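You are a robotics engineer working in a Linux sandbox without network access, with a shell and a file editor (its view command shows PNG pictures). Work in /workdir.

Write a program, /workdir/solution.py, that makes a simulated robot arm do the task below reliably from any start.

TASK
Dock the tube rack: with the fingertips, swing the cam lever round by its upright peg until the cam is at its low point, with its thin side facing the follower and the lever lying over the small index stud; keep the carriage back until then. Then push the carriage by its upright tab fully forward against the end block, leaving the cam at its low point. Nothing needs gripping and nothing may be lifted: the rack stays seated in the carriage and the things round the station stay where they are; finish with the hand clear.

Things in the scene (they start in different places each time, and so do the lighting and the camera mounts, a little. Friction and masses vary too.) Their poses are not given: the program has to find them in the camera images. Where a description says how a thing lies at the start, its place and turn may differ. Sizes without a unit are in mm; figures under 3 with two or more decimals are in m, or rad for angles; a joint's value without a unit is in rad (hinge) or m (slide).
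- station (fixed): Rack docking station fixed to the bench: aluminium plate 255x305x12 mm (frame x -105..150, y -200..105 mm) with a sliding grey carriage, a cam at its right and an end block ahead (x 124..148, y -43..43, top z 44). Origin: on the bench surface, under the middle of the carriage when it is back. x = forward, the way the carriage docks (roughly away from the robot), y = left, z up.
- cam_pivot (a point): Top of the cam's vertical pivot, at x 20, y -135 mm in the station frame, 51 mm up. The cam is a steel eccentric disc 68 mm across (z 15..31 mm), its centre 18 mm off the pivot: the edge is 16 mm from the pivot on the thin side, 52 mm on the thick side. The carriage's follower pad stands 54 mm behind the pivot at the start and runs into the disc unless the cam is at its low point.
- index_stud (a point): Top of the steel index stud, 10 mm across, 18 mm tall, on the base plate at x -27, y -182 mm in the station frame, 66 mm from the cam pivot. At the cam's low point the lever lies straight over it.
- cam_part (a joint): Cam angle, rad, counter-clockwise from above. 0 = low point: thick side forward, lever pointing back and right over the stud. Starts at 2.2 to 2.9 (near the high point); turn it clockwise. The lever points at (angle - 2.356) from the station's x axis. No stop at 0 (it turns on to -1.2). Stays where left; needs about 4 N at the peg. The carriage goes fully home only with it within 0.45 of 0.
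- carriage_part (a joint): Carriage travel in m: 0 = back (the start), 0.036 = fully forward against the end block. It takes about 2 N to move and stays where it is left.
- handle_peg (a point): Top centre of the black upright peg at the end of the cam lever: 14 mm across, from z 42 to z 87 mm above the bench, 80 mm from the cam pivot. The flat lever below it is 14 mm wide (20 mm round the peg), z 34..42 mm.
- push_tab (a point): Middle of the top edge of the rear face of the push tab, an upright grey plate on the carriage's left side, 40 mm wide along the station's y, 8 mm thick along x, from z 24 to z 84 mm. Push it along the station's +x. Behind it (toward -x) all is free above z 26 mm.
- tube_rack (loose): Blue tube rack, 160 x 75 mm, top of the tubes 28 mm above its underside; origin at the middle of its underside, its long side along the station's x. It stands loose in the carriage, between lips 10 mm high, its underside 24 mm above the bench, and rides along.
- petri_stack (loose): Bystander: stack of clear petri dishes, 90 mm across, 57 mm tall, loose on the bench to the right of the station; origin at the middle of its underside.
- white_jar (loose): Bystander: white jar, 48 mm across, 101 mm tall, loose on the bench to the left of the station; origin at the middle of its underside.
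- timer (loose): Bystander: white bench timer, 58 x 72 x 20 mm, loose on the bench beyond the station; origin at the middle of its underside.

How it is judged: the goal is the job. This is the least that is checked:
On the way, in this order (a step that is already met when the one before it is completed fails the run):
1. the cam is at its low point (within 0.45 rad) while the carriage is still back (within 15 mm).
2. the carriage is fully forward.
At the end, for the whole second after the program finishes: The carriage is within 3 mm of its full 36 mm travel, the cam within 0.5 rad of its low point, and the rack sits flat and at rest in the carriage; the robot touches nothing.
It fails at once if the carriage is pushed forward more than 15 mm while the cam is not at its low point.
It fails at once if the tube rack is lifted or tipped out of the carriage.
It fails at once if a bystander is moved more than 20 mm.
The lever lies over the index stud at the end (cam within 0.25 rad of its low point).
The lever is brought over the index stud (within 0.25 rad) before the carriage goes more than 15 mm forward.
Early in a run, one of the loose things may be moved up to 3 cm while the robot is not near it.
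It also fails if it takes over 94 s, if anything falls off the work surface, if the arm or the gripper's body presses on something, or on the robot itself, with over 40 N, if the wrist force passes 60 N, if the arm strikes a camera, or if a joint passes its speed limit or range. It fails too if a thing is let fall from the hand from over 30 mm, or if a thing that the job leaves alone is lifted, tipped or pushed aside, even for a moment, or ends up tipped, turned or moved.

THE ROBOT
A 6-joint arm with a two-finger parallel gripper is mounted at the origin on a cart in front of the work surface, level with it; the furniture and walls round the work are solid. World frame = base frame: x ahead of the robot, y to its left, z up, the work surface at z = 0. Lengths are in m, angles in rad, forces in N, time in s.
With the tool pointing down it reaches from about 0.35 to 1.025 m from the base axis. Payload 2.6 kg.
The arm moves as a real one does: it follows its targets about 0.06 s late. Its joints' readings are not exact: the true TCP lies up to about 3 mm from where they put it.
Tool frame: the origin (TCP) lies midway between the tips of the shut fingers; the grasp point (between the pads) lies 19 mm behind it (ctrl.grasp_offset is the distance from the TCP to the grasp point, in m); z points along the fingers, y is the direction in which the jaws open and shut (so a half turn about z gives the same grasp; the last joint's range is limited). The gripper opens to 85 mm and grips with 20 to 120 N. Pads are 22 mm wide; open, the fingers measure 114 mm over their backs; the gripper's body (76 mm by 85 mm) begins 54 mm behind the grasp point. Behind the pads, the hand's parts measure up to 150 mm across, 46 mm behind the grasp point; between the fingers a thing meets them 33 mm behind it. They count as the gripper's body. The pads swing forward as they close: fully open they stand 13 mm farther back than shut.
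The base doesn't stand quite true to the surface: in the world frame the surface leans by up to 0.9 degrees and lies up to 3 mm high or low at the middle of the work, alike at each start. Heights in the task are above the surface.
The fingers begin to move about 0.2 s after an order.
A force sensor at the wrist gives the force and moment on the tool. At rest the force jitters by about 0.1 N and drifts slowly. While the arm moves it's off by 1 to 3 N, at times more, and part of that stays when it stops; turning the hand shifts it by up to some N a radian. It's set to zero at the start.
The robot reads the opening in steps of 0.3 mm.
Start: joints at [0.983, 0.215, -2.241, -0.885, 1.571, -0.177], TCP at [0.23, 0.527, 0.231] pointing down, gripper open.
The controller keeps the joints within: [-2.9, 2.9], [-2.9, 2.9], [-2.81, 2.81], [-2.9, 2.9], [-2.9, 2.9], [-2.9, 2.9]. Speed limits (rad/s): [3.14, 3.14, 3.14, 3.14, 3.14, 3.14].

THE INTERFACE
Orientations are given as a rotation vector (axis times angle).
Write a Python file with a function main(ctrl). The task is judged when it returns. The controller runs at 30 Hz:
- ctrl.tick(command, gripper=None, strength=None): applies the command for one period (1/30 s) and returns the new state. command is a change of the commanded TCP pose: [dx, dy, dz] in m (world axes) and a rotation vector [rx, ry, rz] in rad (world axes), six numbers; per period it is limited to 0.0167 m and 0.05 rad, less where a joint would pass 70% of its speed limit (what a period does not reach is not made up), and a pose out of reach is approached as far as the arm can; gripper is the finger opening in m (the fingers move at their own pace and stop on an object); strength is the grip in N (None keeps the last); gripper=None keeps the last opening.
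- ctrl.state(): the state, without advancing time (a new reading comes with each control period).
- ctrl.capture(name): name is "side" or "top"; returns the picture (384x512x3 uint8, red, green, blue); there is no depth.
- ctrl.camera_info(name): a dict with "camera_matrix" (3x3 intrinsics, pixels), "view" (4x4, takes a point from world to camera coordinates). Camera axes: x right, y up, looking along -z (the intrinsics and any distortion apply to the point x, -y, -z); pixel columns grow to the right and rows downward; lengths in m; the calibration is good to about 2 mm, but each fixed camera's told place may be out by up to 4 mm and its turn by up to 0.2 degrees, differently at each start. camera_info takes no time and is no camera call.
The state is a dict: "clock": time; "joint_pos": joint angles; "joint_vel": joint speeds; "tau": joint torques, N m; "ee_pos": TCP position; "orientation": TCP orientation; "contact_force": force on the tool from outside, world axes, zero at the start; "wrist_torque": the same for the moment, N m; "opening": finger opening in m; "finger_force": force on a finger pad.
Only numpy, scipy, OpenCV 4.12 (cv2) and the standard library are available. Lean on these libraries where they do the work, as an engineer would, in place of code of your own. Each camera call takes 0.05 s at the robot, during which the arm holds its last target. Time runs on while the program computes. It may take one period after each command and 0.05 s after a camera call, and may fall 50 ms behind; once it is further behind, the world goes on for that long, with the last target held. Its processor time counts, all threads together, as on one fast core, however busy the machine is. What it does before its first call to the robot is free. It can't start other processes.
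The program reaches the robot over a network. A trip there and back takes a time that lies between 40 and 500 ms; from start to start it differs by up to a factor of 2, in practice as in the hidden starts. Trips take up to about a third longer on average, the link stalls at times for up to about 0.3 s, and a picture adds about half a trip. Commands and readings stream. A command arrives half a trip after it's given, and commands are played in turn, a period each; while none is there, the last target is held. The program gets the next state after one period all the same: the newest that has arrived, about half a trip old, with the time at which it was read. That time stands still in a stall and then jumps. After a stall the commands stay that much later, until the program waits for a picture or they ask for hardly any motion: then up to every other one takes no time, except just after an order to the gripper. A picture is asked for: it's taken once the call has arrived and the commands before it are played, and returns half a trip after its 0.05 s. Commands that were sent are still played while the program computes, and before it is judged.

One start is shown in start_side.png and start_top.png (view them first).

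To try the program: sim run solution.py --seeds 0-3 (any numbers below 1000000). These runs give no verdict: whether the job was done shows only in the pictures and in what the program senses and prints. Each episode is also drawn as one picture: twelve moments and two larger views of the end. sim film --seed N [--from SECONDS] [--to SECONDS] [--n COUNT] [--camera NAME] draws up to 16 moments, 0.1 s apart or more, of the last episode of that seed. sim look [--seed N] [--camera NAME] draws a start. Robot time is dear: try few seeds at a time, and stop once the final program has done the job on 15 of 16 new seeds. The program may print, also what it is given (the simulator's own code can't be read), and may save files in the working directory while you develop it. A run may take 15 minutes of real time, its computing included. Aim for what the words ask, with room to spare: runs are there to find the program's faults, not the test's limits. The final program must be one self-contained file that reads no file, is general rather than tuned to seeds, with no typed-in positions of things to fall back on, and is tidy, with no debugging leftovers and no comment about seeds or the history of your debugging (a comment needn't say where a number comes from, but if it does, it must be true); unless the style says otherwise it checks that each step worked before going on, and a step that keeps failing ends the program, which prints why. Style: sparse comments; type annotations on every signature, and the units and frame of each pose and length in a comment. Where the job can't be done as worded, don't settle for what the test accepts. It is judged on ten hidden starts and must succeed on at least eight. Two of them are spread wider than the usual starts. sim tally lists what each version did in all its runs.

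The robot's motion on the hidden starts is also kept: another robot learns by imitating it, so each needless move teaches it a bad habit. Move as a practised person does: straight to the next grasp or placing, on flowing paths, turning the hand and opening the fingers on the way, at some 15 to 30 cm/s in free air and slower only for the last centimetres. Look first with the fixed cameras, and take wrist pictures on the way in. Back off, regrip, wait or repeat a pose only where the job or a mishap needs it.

View /workdir/start_side.png

View /workdir/start_top.png

```bash
cd /workdir; ls -la; sim --help; sim run --help; sim look --help; sim film --help; nproc; python3 -V
```

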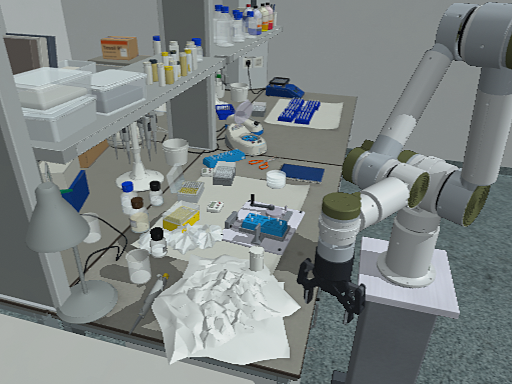

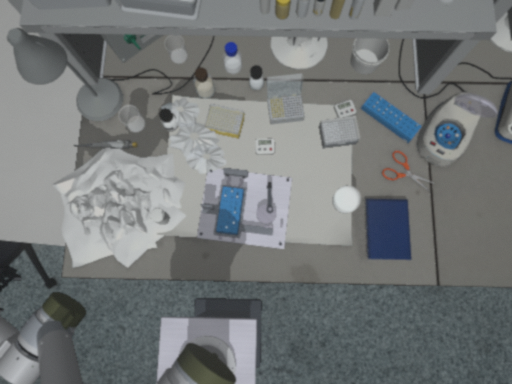

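```text
total 560
drwxr-xr-x  3 agent agent   4096 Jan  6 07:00 .
drwxr-xr-x 23 root  root    4096 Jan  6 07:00 ..
drwxr-xr-x  2 agent agent   4096 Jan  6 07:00 pics
-rw-r--r--  1 agent agent 302968 Jan  1  1970 start_side.png
-rw-r--r--  1 agent agent 256559 Jan  1  1970 start_top.png
usage: sim [-h] {run,look,film,tally} ...

positional arguments:
  {run,look,film,tally}

options:
  -h, --help            show this help message and exit
usage: sim run [-h] [--seeds SEEDS] [--film] program

positional arguments:
  program

options:
  -h, --help     show this help message and exit
  --seeds SEEDS
  --film
usage: sim look [-h] [--seed SEED] [--camera CAMERA]

options:
  -h, --help       show this help message and exit
  --seed SEED
  --camera CAMERA
usage: sim film [-h] [--seed SEED] [--from START] [--to STOP] [--n N]
                [--camera CAMERA]

options:
  -h, --help       show this help message and exit
  --seed SEED
  --from START
  --to STOP
  --n N
  --camera CAMERA
4
Python 3.13.15
```

```bash
cd /workdir; ls pics; python3 -c "
import cv2
a=cv2.imread('start_top.png');b=cv2.imread('start_side.png')
A=cv2.resize(a[150:270,180:320],None,fx=7,fy=7,interpolation=cv2.INTER_CUBIC)
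B=cv2.resize(b[170:290,195:335],None,fx=7,fy=7,interpolation=cv2.INTER_CUBIC)
cv2.imwrite('zt.png',A);cv2.imwrite('zs.png',B)
"; sim look --seed 1; sim look --seed 2 --camera top; ls pics; sim tally
```

View /workdir/zt.png

View /workdir/zs.png

```text
picture: /workdir/pics/look_1.png
picture: /workdir/pics/look_2.png
look_1.png
look_2.png
no runs yet
```

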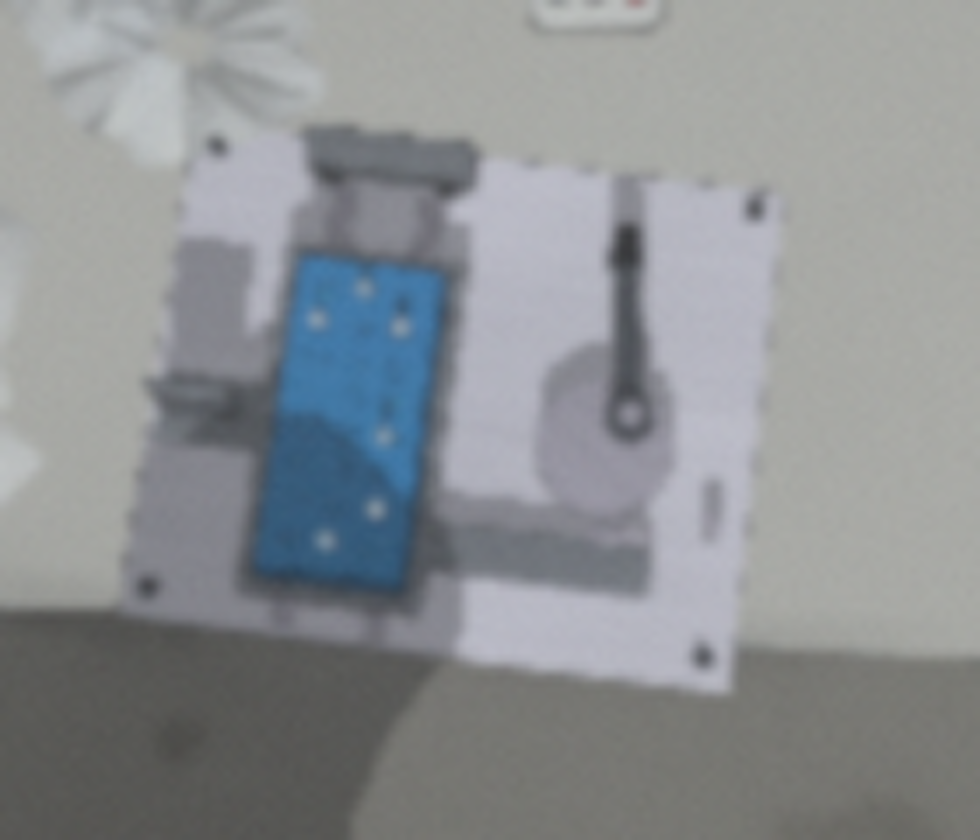

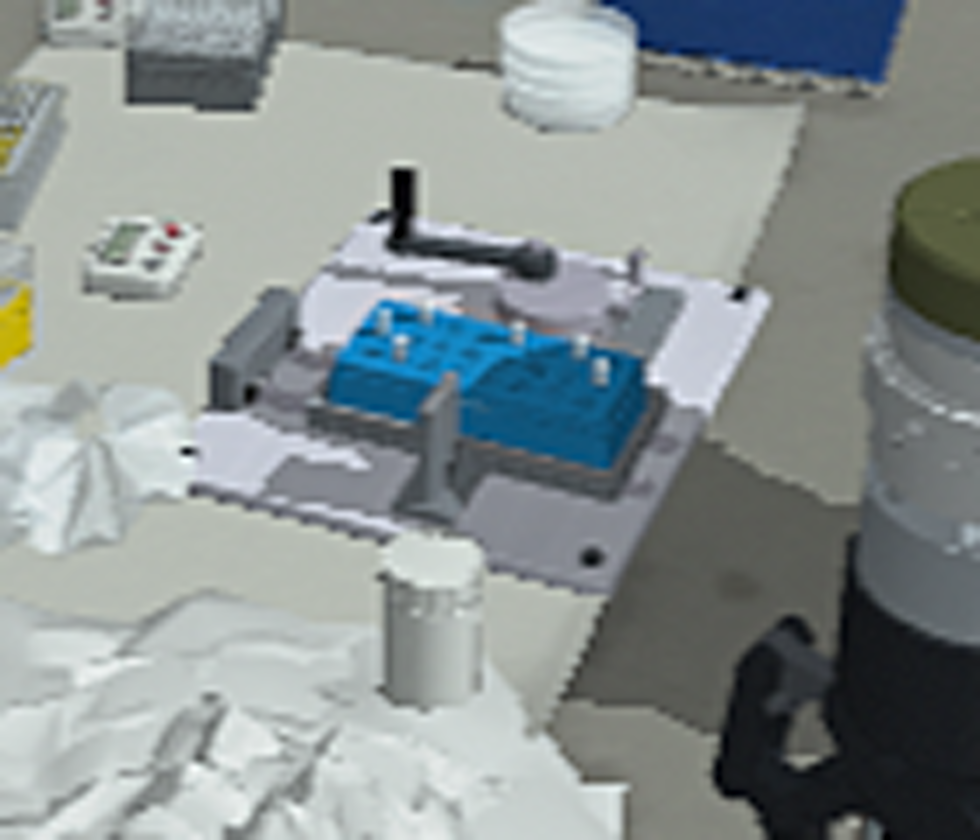

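View /workdir/pics/look_1.png

View /workdir/pics/look_2.png

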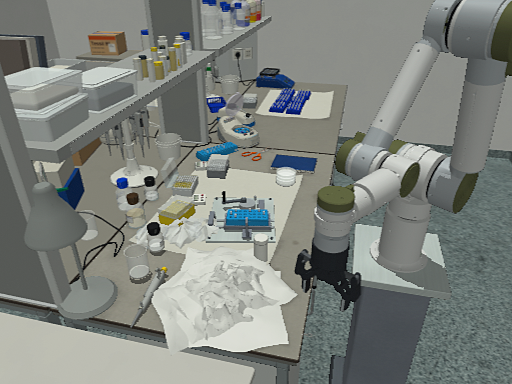

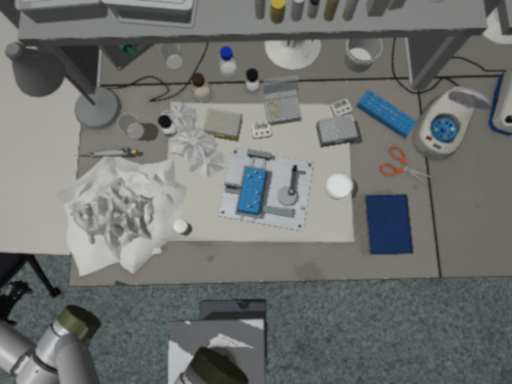

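```bash
cd /workdir; mkdir -p data; cat > probe.py <<'E'
import numpy as np, pickle, time, os
def main(ctrl):
    d={'s0':ctrl.state()}
    for n in ('top','side'):
        d[n]=ctrl.capture(n); d[n+'_info']=ctrl.camera_info(n)
    d['top2']=ctrl.capture('top')
    d['s1']=ctrl.state()
    k=len(os.listdir('data'))
    tag='%08x'%(int(abs(np.array(d['top_info']['view']).sum())*1e7)%2**32)
    pickle.dump(d,open('data/%s.pkl'%tag,'wb'))
    print(tag, d['s0'], d['s1']['clock'], d['top_info'], d['side_info'])
E
time sim run probe.py --seeds 0-3; ls data pics
```

```text
seed 0: ran (2.04 s)
  peaks (forces smoothed over 0.04 s; joint_speed as a share of its limit): {'wrist_N': 1.16, 'joint_speed': 0.0}
  printed:
    0004f4a9 {'clock': 0.0, 'joint_pos': array([ 0.98268404,  0.22059415, -2.24638281, -0.88088665,  1.57084225,
           -0.17753999]), 'joint_vel': array([-8.52245715e-04,  8.77430007e-03, -9.56223181e-03,  8.70401973e-03,
           -1.09813607e-03,  5.63869067e-05]), 'tau': array([-5.15711507e-01, -3.41451156e+01,  2.18315034e+01, -6.48536131e+00,
            5.29104651e-04,  5.52773565e-03]), 'ee_pos': array([0.22703082, 0.52350874, 0.22461929]), 'orientation': array([ 2.62259096,  1.7186581 , -0.02208942]), 'contact_force': array([0., 0., 0.]), 'wrist_torque': array([-3.66622527e-05, -5.15849608e-04,  3.12042793e-04]), 'finger_force': 0.0, 'opening': 0.085386} 0.6667 {'camera_matrix': array([[392.84481615,   0.        , 257.87670191],
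           [  0.        , 392.84481615, 191.26361574],
           [  0.        ,   0.        ,   1.        ]]), 'view': array([[-2.69670815e-03, -9.99961054e-01,  8.40347076e-03,
            -1.37133081e-01],
           [ 9.77935456e-01, -8.81710427e-04,  2.08905401e-01,
            -5.96906635e-01],
           [-2.08889855e-01,  8.78140891e-03,  9.77899747e-01,
            -1.26793419e+00],
           [ 0.00000000e+00,  0.00000000e+00,  0.00000000e+00,
             1.00000000e+00]])} {'camera_matrix': array([[405.04855666,   0.        , 250.13227409],
           [  0.        , 405.04855666, 192.55071224],
           [  0.        ,   0.        ,   1.        ]]), 'view': array([[-0.96595797, -0.25866416, -0.00424972,  0.51180202],
           [ 0.1226911 , -0.47251748,  0.87273944, -0.22032565],
           [-0.22775448,  0.84250821,  0.48816781, -1.38538132],
           [ 0.        ,  0.        ,  0.        ,  1.        ]])}
seed 1: ran (2.22 s)
  peaks (forces smoothed over 0.04 s; joint_speed as a share of its limit): {'wrist_N': 1.16, 'joint_speed': 0.0}
  printed:
    0005d9c7 {'clock': 0.0, 'joint_pos': array([ 0.98270249,  0.22061106, -2.24640854, -0.88090501,  1.57084747,
           -0.1774912 ]), 'joint_vel': array([-0.00137095,  0.00913995, -0.0094516 ,  0.00898498,  0.00034526,
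            0.00071088]), 'tau': array([-5.12743803e-01, -3.41630613e+01,  2.18382767e+01, -6.48332894e+00,
            1.56518606e-02,  1.27977973e-02]), 'ee_pos': array([0.22701402, 0.52350447, 0.22460209]), 'orientation': array([ 2.62261251,  1.71861526, -0.02212728]), 'contact_force': array([0., 0., 0.]), 'wrist_torque': array([0.00597899, 0.00398576, 0.00225295]), 'finger_force': 0.0, 'opening': 0.085386} 0.8333 {'camera_matrix': array([[392.84481615,   0.        , 257.87670191],
           [  0.        , 392.84481615, 191.26361574],
           [  0.        ,   0.        ,   1.        ]]), 'view': array([[-0.01897826, -0.99975157,  0.01168856, -0.14779521],
           [ 0.98260585, -0.01649021,  0.18496978, -0.56953291],
           [-0.18473108,  0.01499565,  0.9826747 , -1.27799848],
           [ 0.        ,  0.        ,  0.        ,  1.        ]])} {'camera_matrix': array([[405.04855666,   0.        , 250.13227409],
           [  0.        , 405.04855666, 192.55071224],
           [  0.        ,   0.        ,   1.        ]]), 'view': array([[-0.96927485, -0.24597476,  0.00163952,  0.51062797],
           [ 0.12474795, -0.48580869,  0.86511725, -0.21754061],
           [-0.21200052,  0.83874092,  0.50156699, -1.40796347],
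           [ 0.        ,  0.        ,  0.        ,  1.        ]])}
seed 2: ran (2.49 s)
  peaks (forces smoothed over 0.04 s; joint_speed as a share of its limit): {'wrist_N': 1.16, 'joint_speed': 0.0}
  printed:
    000fe81f {'clock': 0.0, 'joint_pos': array([ 0.98272732,  0.22061169, -2.24639667, -0.88088837,  1.57082739,
           -0.17747639]), 'joint_vel': array([-1.46449123e-03,  8.67163218e-03, -8.33407491e-03,  9.28683630e-03,
           -1.81921804e-05, -4.95159637e-04]), 'tau': array([-5.15662344e-01, -3.41751246e+01,  2.18309685e+01, -6.48563413e+00,
            1.77088579e-03, -9.80436193e-03]), 'ee_pos': array([0.22700625, 0.52350932, 0.2246034 ]), 'orientation': array([ 2.62258634,  1.71861719, -0.02212242]), 'contact_force': array([0., 0., 0.]), 'wrist_torque': array([-9.17842844e-05,  8.68616662e-04,  6.55018137e-04]), 'finger_force': 0.0, 'opening': 0.085386} 1.0583 {'camera_matrix': array([[392.84481615,   0.        , 257.87670191],
           [  0.        , 392.84481615, 191.26361574],
           [  0.        ,   0.        ,   1.        ]]), 'view': array([[-2.42954574e-02, -9.99704804e-01, -1.88628191e-04,
            -1.36637134e-01],
           [ 9.78929956e-01, -2.38288393e-02,  2.02801204e-01,
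            -5.84303275e-01],
           [-2.02745833e-01,  4.74249424e-03,  9.79219912e-01,
            -1.29823592e+00],
           [ 0.00000000e+00,  0.00000000e+00,  0.00000000e+00,
             1.00000000e+00]])} {'camera_matrix': array([[405.04855666,   0.        , 250.13227409],
           [  0.        , 405.04855666, 192.55071224],
           [  0.        ,   0.        ,   1.        ]]), 'view': array([[-0.96550933, -0.26008798, -0.01208163,  0.54161679],
           [ 0.11993356, -0.48544976,  0.86599912, -0.21673816],
           [-0.23110099,  0.83468124,  0.49989956, -1.38838656],
           [ 0.        ,  0.        ,  0.        ,  1.        ]])}
seed 3: ran (2.08 s)
  peaks (forces smoothed over 0.04 s; joint_speed as a share of its limit): {'wrist_N': 1.16, 'joint_speed': 0.0}
  printed:
    0003999e {'clock': 0.0, 'joint_pos': array([ 0.98270943,  0.22060837, -2.2464151 , -0.88089047,  1.5708723 ,
           -0.17750092]), 'joint_vel': array([-0.00158802,  0.0093825 , -0.00872898,  0.00943615, -0.00062088,
           -0.00031901]), 'tau': array([-5.27116471e-01, -3.41953921e+01,  2.18278854e+01, -6.47028059e+00,
            8.22882473e-03, -1.90893605e-03]), 'ee_pos': array([0.22700173, 0.52350371, 0.2245972 ]), 'orientation': array([ 2.6226112 ,  1.71864527, -0.02216922]), 'contact_force': array([0., 0., 0.]), 'wrist_torque': array([-0.00470693,  0.00073723,  0.00358821]), 'finger_force': 0.0, 'opening': 0.085386} 0.7167 {'camera_matrix': array([[392.84481615,   0.        , 257.87670191],
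           [  0.        , 392.84481615, 191.26361574],
           [  0.        ,   0.        ,   1.        ]]), 'view': array([[ 0.01882521, -0.9997993 ,  0.00685301, -0.16045066],
           [ 0.9812948 ,  0.01978935,  0.19149124, -0.5772424 ],
           [-0.19158842,  0.00311996,  0.9814704 , -1.29735661],
           [ 0.        ,  0.        ,  0.        ,  1.        ]])} {'camera_matrix': array([[405.04855666,   0.        , 250.13227409],
           [  0.        , 405.04855666, 192.55071224],
           [  0.        ,   0.        ,   1.        ]]), 'view': array([[-0.95573408, -0.29228257,  0.03381215,  0.51477883],
           [ 0.1752319 , -0.4731095 ,  0.86340094, -0.2364671 ],
           [-0.2363602 ,  0.83110667,  0.5033841 , -1.3867673 ],
           [ 0.        ,  0.        ,  0.        ,  1.        ]])}
4 run
data:
0003999e.pkl
0004f4a9.pkl
0005d9c7.pkl
000fe81f.pkl

pics:
look_1.png
look_2.png

real	0m4.900s
user	0m0.025s
sys	0m0.004s
```

```bash
cd /workdir; sed -i 's/    print(tag.*/    print(tag)/' probe.py; sim run probe.py --seeds 4-11 | grep -v peaks | tr '\n' ' '; cat > mont.py <<'E'
import cv2,pickle,glob,numpy as np,os
fs=sorted(glob.glob('data/*.pkl'),key=os.path.getmtime)
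T=[];S=[]
for f in fs:
    d=pickle.load(open(f,'rb'))
    T.append(cv2.resize(d['top'][130:270,175:345,::-1],None,fx=3,fy=3,interpolation=cv2.INTER_CUBIC))
    S.append(cv2.resize(d['side'][150:290,175:345,::-1],None,fx=3,fy=3,interpolation=cv2.INTER_CUBIC))
for n,L in(('mt',T),('ms',S)):
    cv2.imwrite(n+'.png',np.vstack([np.hstack(L[i:i+4]) for i in range(0,12,4)]))
E
python3 mont.py
```

View /workdir/mt.png

View /workdir/ms.png

```text
seed 4: ran (2.15 s)   printed:     00176bb7 seed 5: ran (2.4 s)   printed:     00121987 seed 6: ran (2.02 s)   printed:     00047282 seed 7: ran (2.07 s)   printed:     00012b0b seed 8: ran (2.17 s)   printed:     001d9f9a seed 9: ran (2.13 s)   printed:     0008af1d seed 10: ran (2.05 s)   printed:     00265295 seed 11: ran (2.02 s)   printed:     00020a6b 8 run
```

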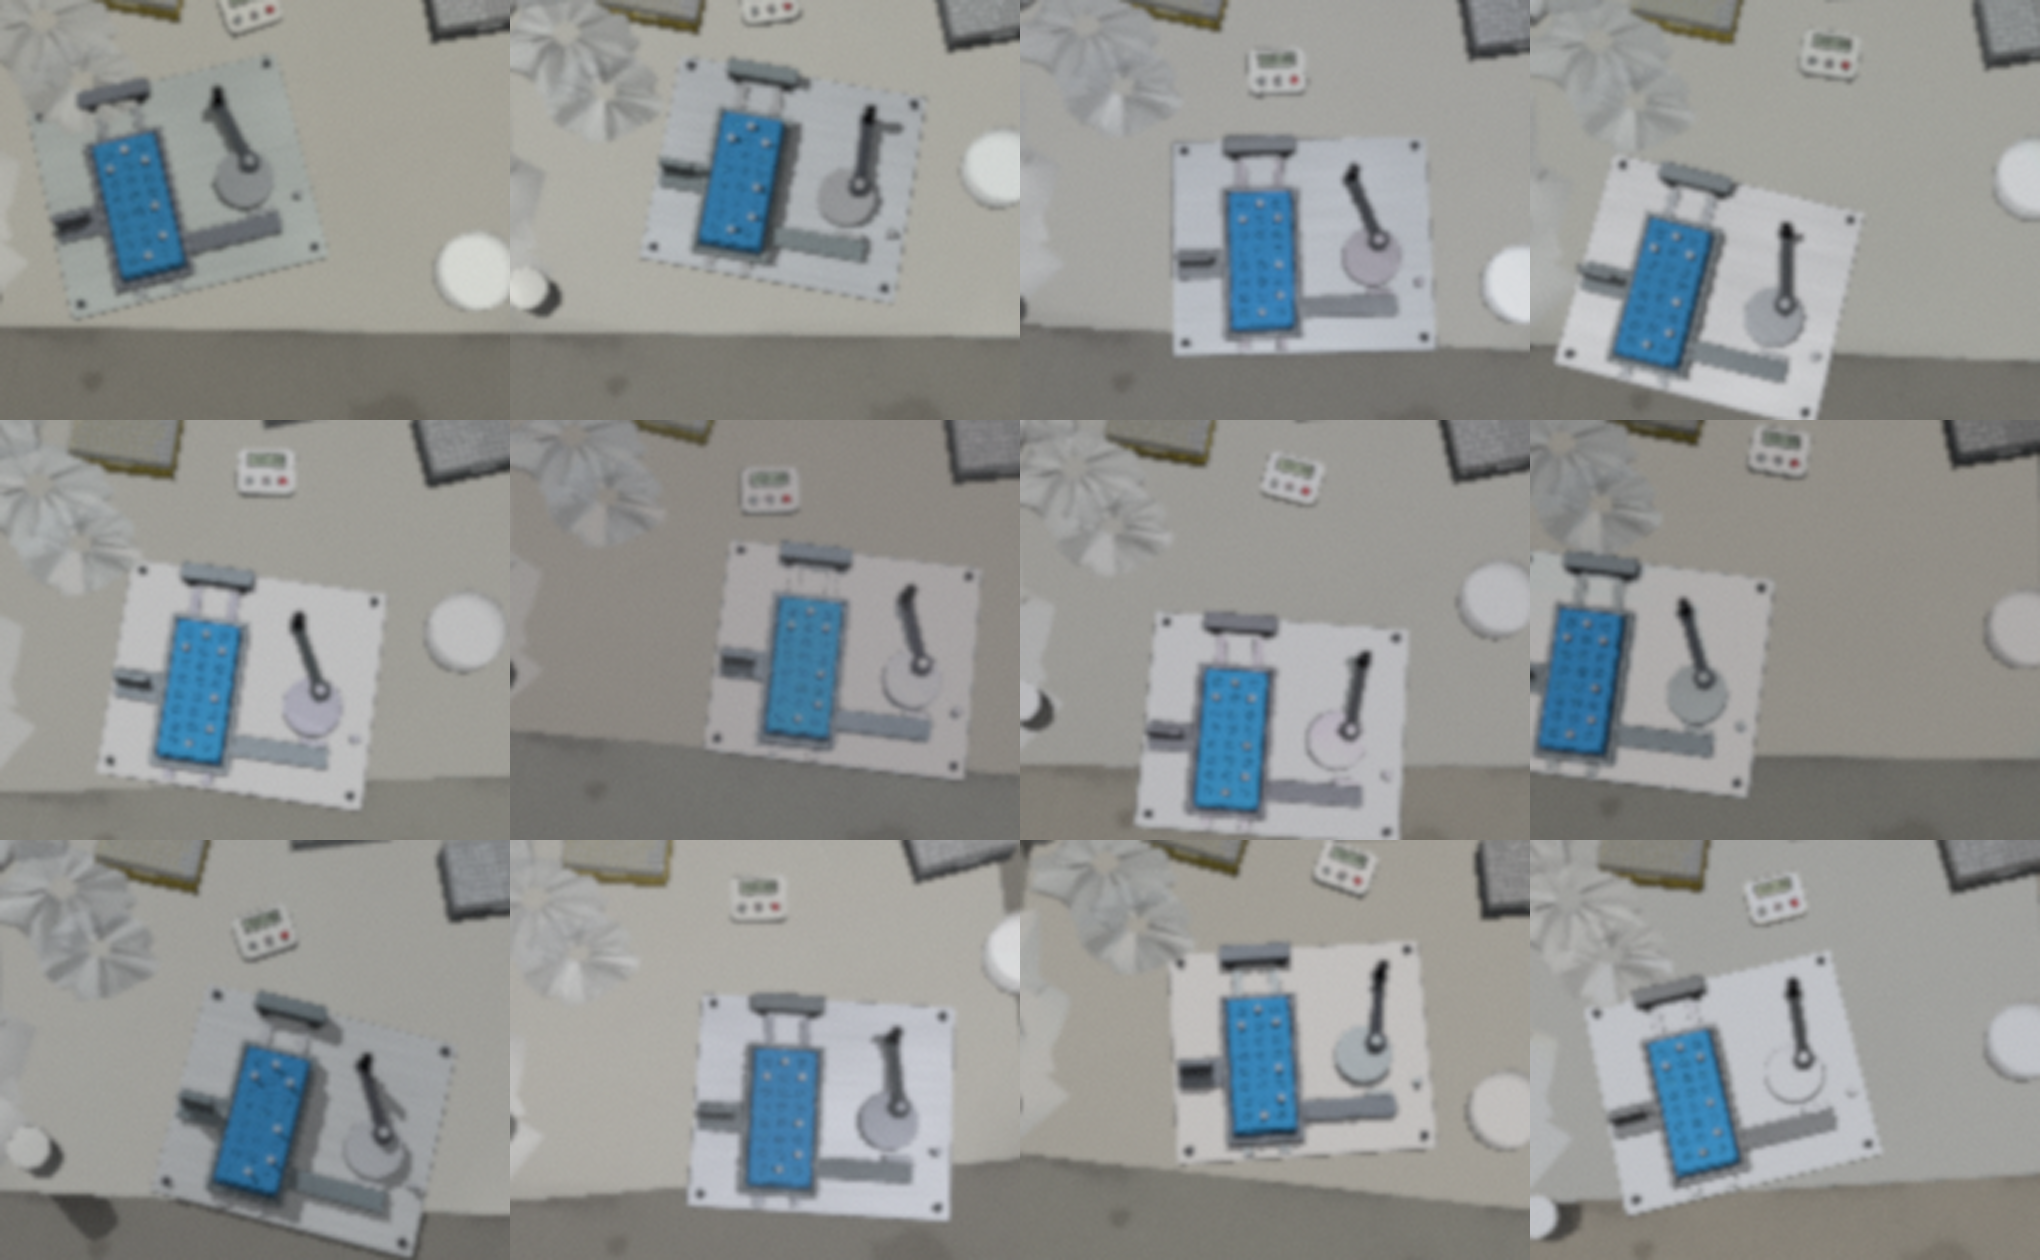

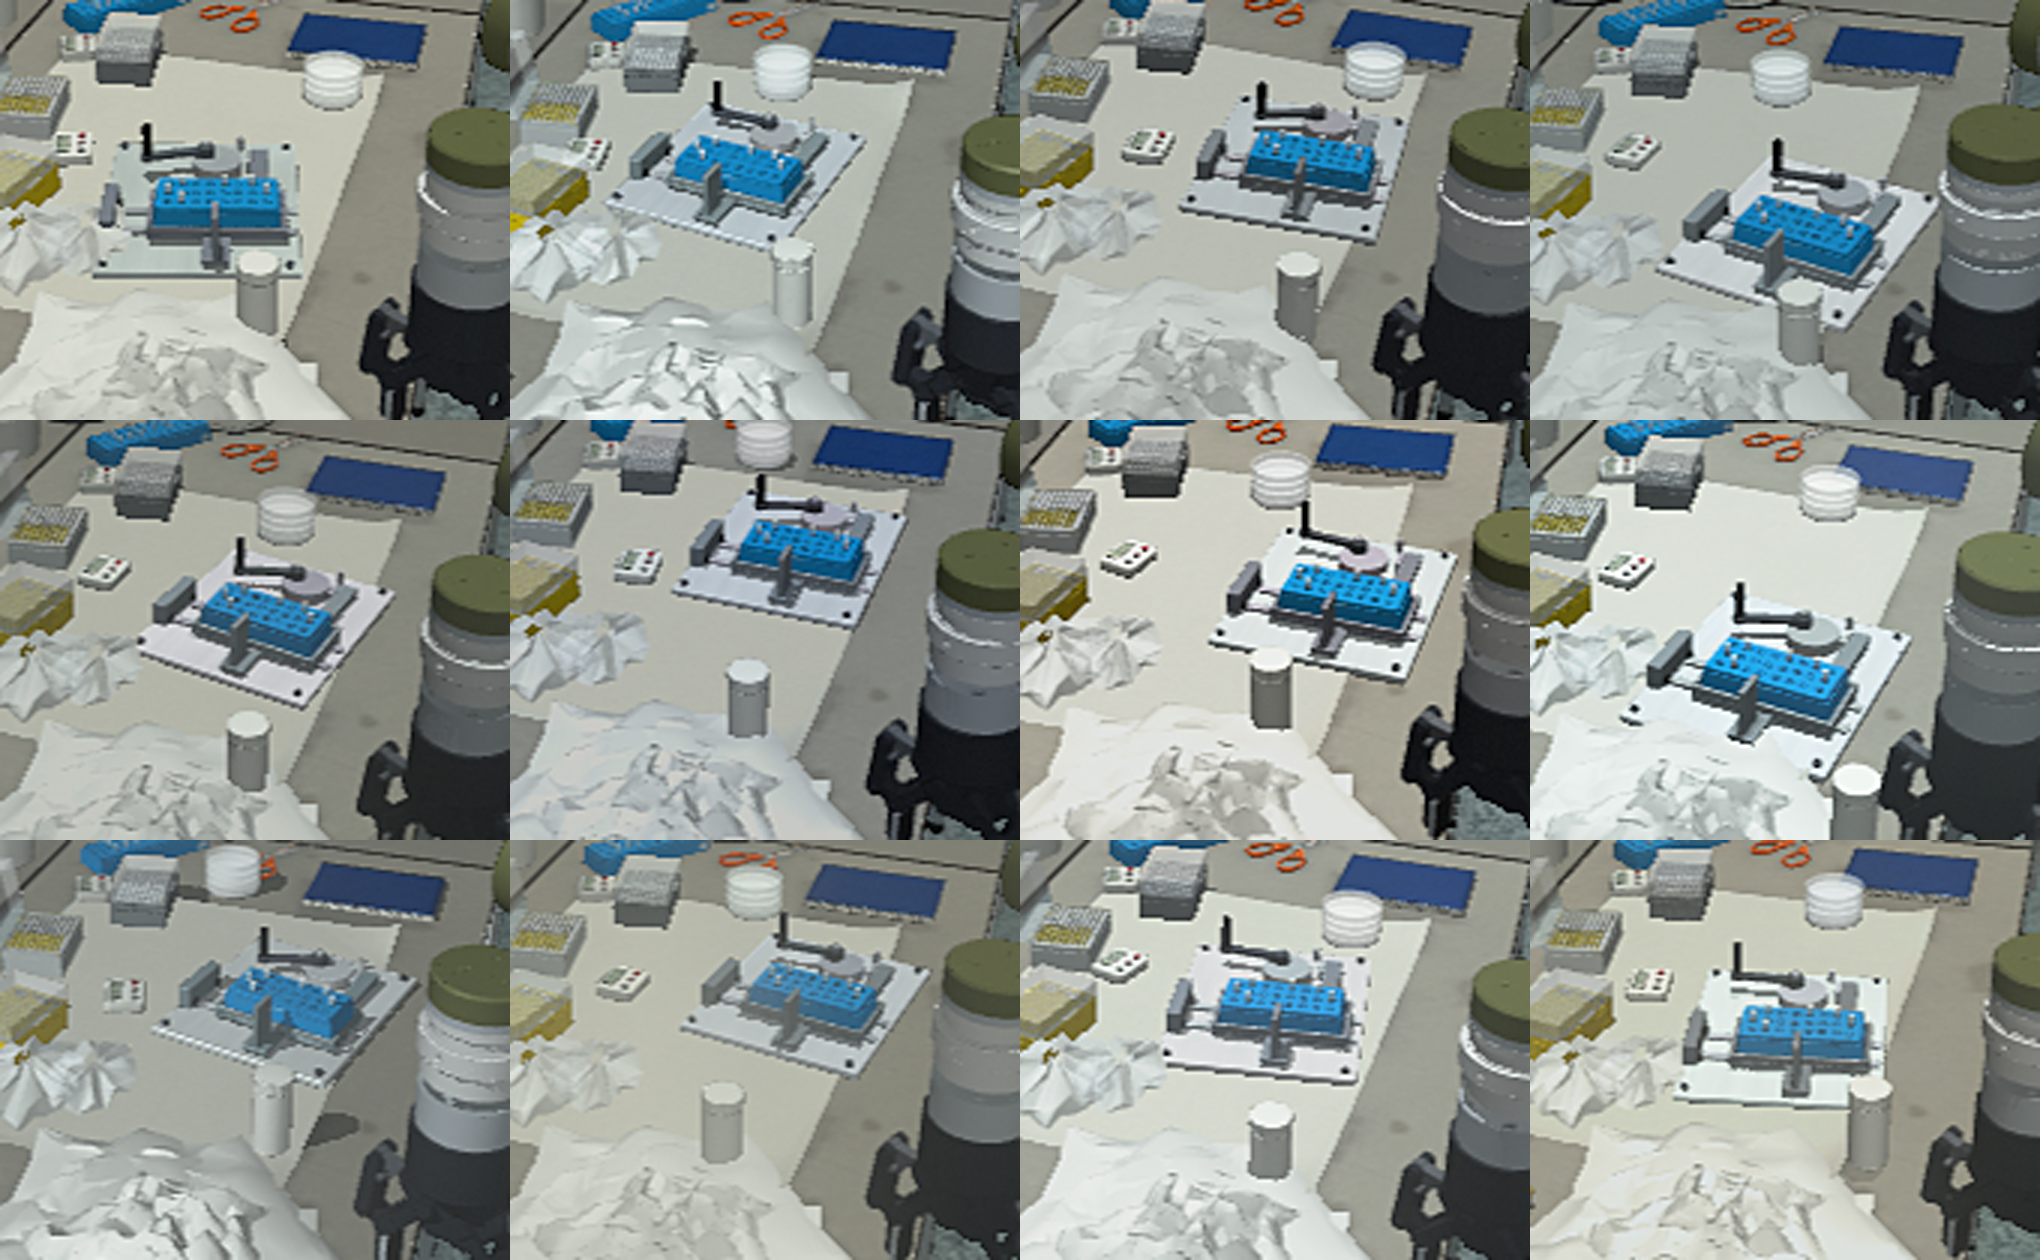

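```bash
cd /workdir; cat > meas.py <<'E'
import cv2,pickle,glob,numpy as np,os
from scipy.optimize import least_squares
np.set_printoptions(precision=4,suppress=True,linewidth=160)
fs=sorted(glob.glob('data/*.pkl'),key=os.path.getmtime)
D=[pickle.load(open(f,'rb')) for f in fs]
def P(info): return info['camera_matrix']@np.diag([1,-1,-1])@info['view'][:3]
def proj(p,X):
    h=X@p[:,:3].T+p[:,3]; return h[...,:2]/h[...,2:]
def back(p,uv,z):
    H=np.c_[p[:,0],p[:,1],p[:,2]*z+p[:,3]]
    h=np.c_[uv,np.ones(len(uv))]@np.linalg.inv(H).T; return h[:,:2]/h[:,2:]
def W(pose,X):
    c,s=np.cos(pose[2]),np.sin(pose[2]); X=np.asarray(X,float)
    return X@np.array([[c,s,0],[-s,c,0],[0,0,1]])+[pose[0],pose[1],0]
if __name__=='__main__':
  print(D[0]['s1'],D[2]['s1']['ee_pos'])
  ims=[]
  for d in D:
    im=d['top'].astype(np.float32);p=P(d['top_info'])
    m=((im[...,2]-im[...,0])>0.35*im[...,2])&(im[...,2]>60)
    n,l,st,_=cv2.connectedComponentsWithStats(m.astype(np.uint8))
    for i in range(1,n):
        if st[i,4]>300:
            v,u=np.nonzero(l==i); xy=back(p,np.c_[u,v],.045)
            r=cv2.minAreaRect((xy*1000).astype(np.float32)); print(np.round(r[0]),np.round(r[1]),round(r[2]),im[l==i].mean(0).round(),end=' | ')
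    print(np.linalg.inv(d['top_info']['view'])[:3,3],np.linalg.inv(d['side_info']['view'])[:3,3])
E
python3 meas.py
```

```text
{'clock': 0.8333, 'joint_pos': array([ 0.9826,  0.2209, -2.2467, -0.8807,  1.5708, -0.1775]), 'joint_vel': array([-0.0003,  0.002 , -0.002 ,  0.0001, -0.0009, -0.0001]), 'tau': array([ -0.5217, -34.1898,  21.827 ,  -6.4817,   0.0169,  -0.0076]), 'ee_pos': array([0.2269, 0.5233, 0.2242]), 'orientation': array([ 2.6224,  1.7183, -0.0233]), 'contact_force': array([-0.0897, -0.0824, -0.6169]), 'wrist_torque': array([-0.0246,  0.001 ,  0.0012]), 'finger_force': 0.0, 'opening': 0.085386} [0.2269 0.5232 0.2241]
[ 855. -621.] [212.  80.] 53 [ 43.  92. 123.] | [ 792. -821.] [91. 93.] 59 [ 40.  80. 108.] | [547. -32.] [161.  75.] 13 [ 50. 106. 143.] | [ 453. -592.] [142. 196.] 89 [28. 46. 78.] | [ 0.3207 -0.138   1.3629] [0.2236 1.2008 0.8935]
[ 863. -625.] [212.  81.] 53 [ 45.  96. 130.] | [ 798. -828.] [92. 92.] 89 [ 44.  86. 118.] | [ 589. -130.] [ 77. 162.] 78 [ 51. 109. 148.] | [ 460. -596.] [201. 141.] 0 [29. 48. 82.] | [ 0.3055 -0.1444  1.3897] [0.2281 1.1945 0.8883]
[ 860. -630.] [213.  81.] 52 [ 44.  90. 126.] | [ 797. -832.] [94. 93.] 44 [ 42.  82. 116.] | [ 494. -142.] [159.  75.] 3 [ 57. 119. 167.] | [ 458. -601.] [199. 142.] 1 [30. 48. 84.] | [ 0.3209 -0.1449  1.385 ] [0.2057 1.1911 0.8848]
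[ 860. -626.] [212.  83.] 52 [ 45.  93. 126.] | [ 794. -830.] [90. 94.] 0 [ 44.  85. 117.] | [477.  -8.] [ 76. 161.] 76 [ 53. 112. 154.] | [ 460. -596.] [142. 199.] 90 [29. 47. 81.] | [ 0.3185 -0.1265  1.3658] [0.2059 1.1955 0.8708]
[ 852. -625.] [209.  79.] 52 [ 42.  89. 123.] | [ 788. -825.] [93. 92.] 57 [ 40.  81. 112.] | [511. -97.] [ 74. 159.] 78 [ 59. 127. 170.] | [ 451. -594.] [141. 200.] 90 [31. 52. 92.] | [ 0.3225 -0.1395  1.3604] [0.2127 1.2028 0.8941]
[ 862. -629.] [212.  80.] 52 [ 44.  79. 107.] | [ 799. -828.] [92. 93.] 57 [40. 71. 97.] | [ 508. -214.] [ 74. 160.] 86 [ 65. 117. 149.] | [ 459. -600.] [200. 138.] 0 [39. 51. 83.] | [ 0.3052 -0.158   1.3896] [0.2097 1.1887 0.8934]
[ 859. -628.] [210.  72.] 52 [ 42.  89. 125.] | [ 793. -826.] [92. 94.] 58 [ 38.  77. 109.] | [ 455. -595.] [141. 200.] 90 [30. 50. 89.] | [ 438. -105.] [ 75. 160.] 84 [ 58. 124. 167.] | [ 0.2965 -0.1387  1.39  ] [0.2355 1.1907 0.8783]
[ 866. -627.] [212.  72.] 52 [ 38.  83. 114.] | [ 798. -828.] [95. 91.] 41 [34. 71. 99.] | [495.  49.] [ 76. 160.] 82 [ 47. 102. 143.] | [ 459. -596.] [141. 197.] 89 [25. 42. 76.] | [ 0.3225 -0.128   1.359 ] [0.2081 1.1753 0.8639]
[ 853. -626.] [211.  81.] 53 [ 41.  88. 122.] | [ 788. -829.] [90. 94.] 1 [ 40.  80. 112.] | [ 493. -164.] [ 77. 162.] 76 [ 47. 100. 138.] | [ 451. -597.] [202. 141.] 0 [26. 43. 77.] | [ 0.2983 -0.1404  1.3602] [0.2105 1.193  0.8736]
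[ 858. -623.] [210.  81.] 52 [ 47.  97. 133.] | [ 795. -823.] [92. 92.] 54 [ 45.  87. 120.] | [ 457. -594.] [200. 140.] 0 [33. 50. 86.] | [ 476. -185.] [ 75. 160.] 80 [ 68. 120. 161.] | [ 0.309  -0.1413  1.393 ] [0.2206 1.214  0.869 ]
[ 864. -625.] [211.  80.] 52 [ 42.  89. 122.] | [ 798. -828.] [91. 94.] 4 [ 40.  80. 111.] | [ 544. -130.] [161.  76.] 8 [ 57. 122. 166.] | [ 461. -596.] [202. 140.] 1 [29. 48. 85.] | [ 0.2928 -0.1447  1.3861] [0.2251 1.1751 0.8783]
[ 858. -627.] [210.  80.] 52 [ 43.  91. 128.] | [ 794. -828.] [92. 93.] 55 [ 42.  83. 117.] | [ 455. -597.] [200. 141.] 0 [32. 52. 90.] | [513. -54.] [161.  75.] 8 [ 59. 126. 170.] | [ 0.2954 -0.1314  1.3799] [0.2351 1.2048 0.8861]
```

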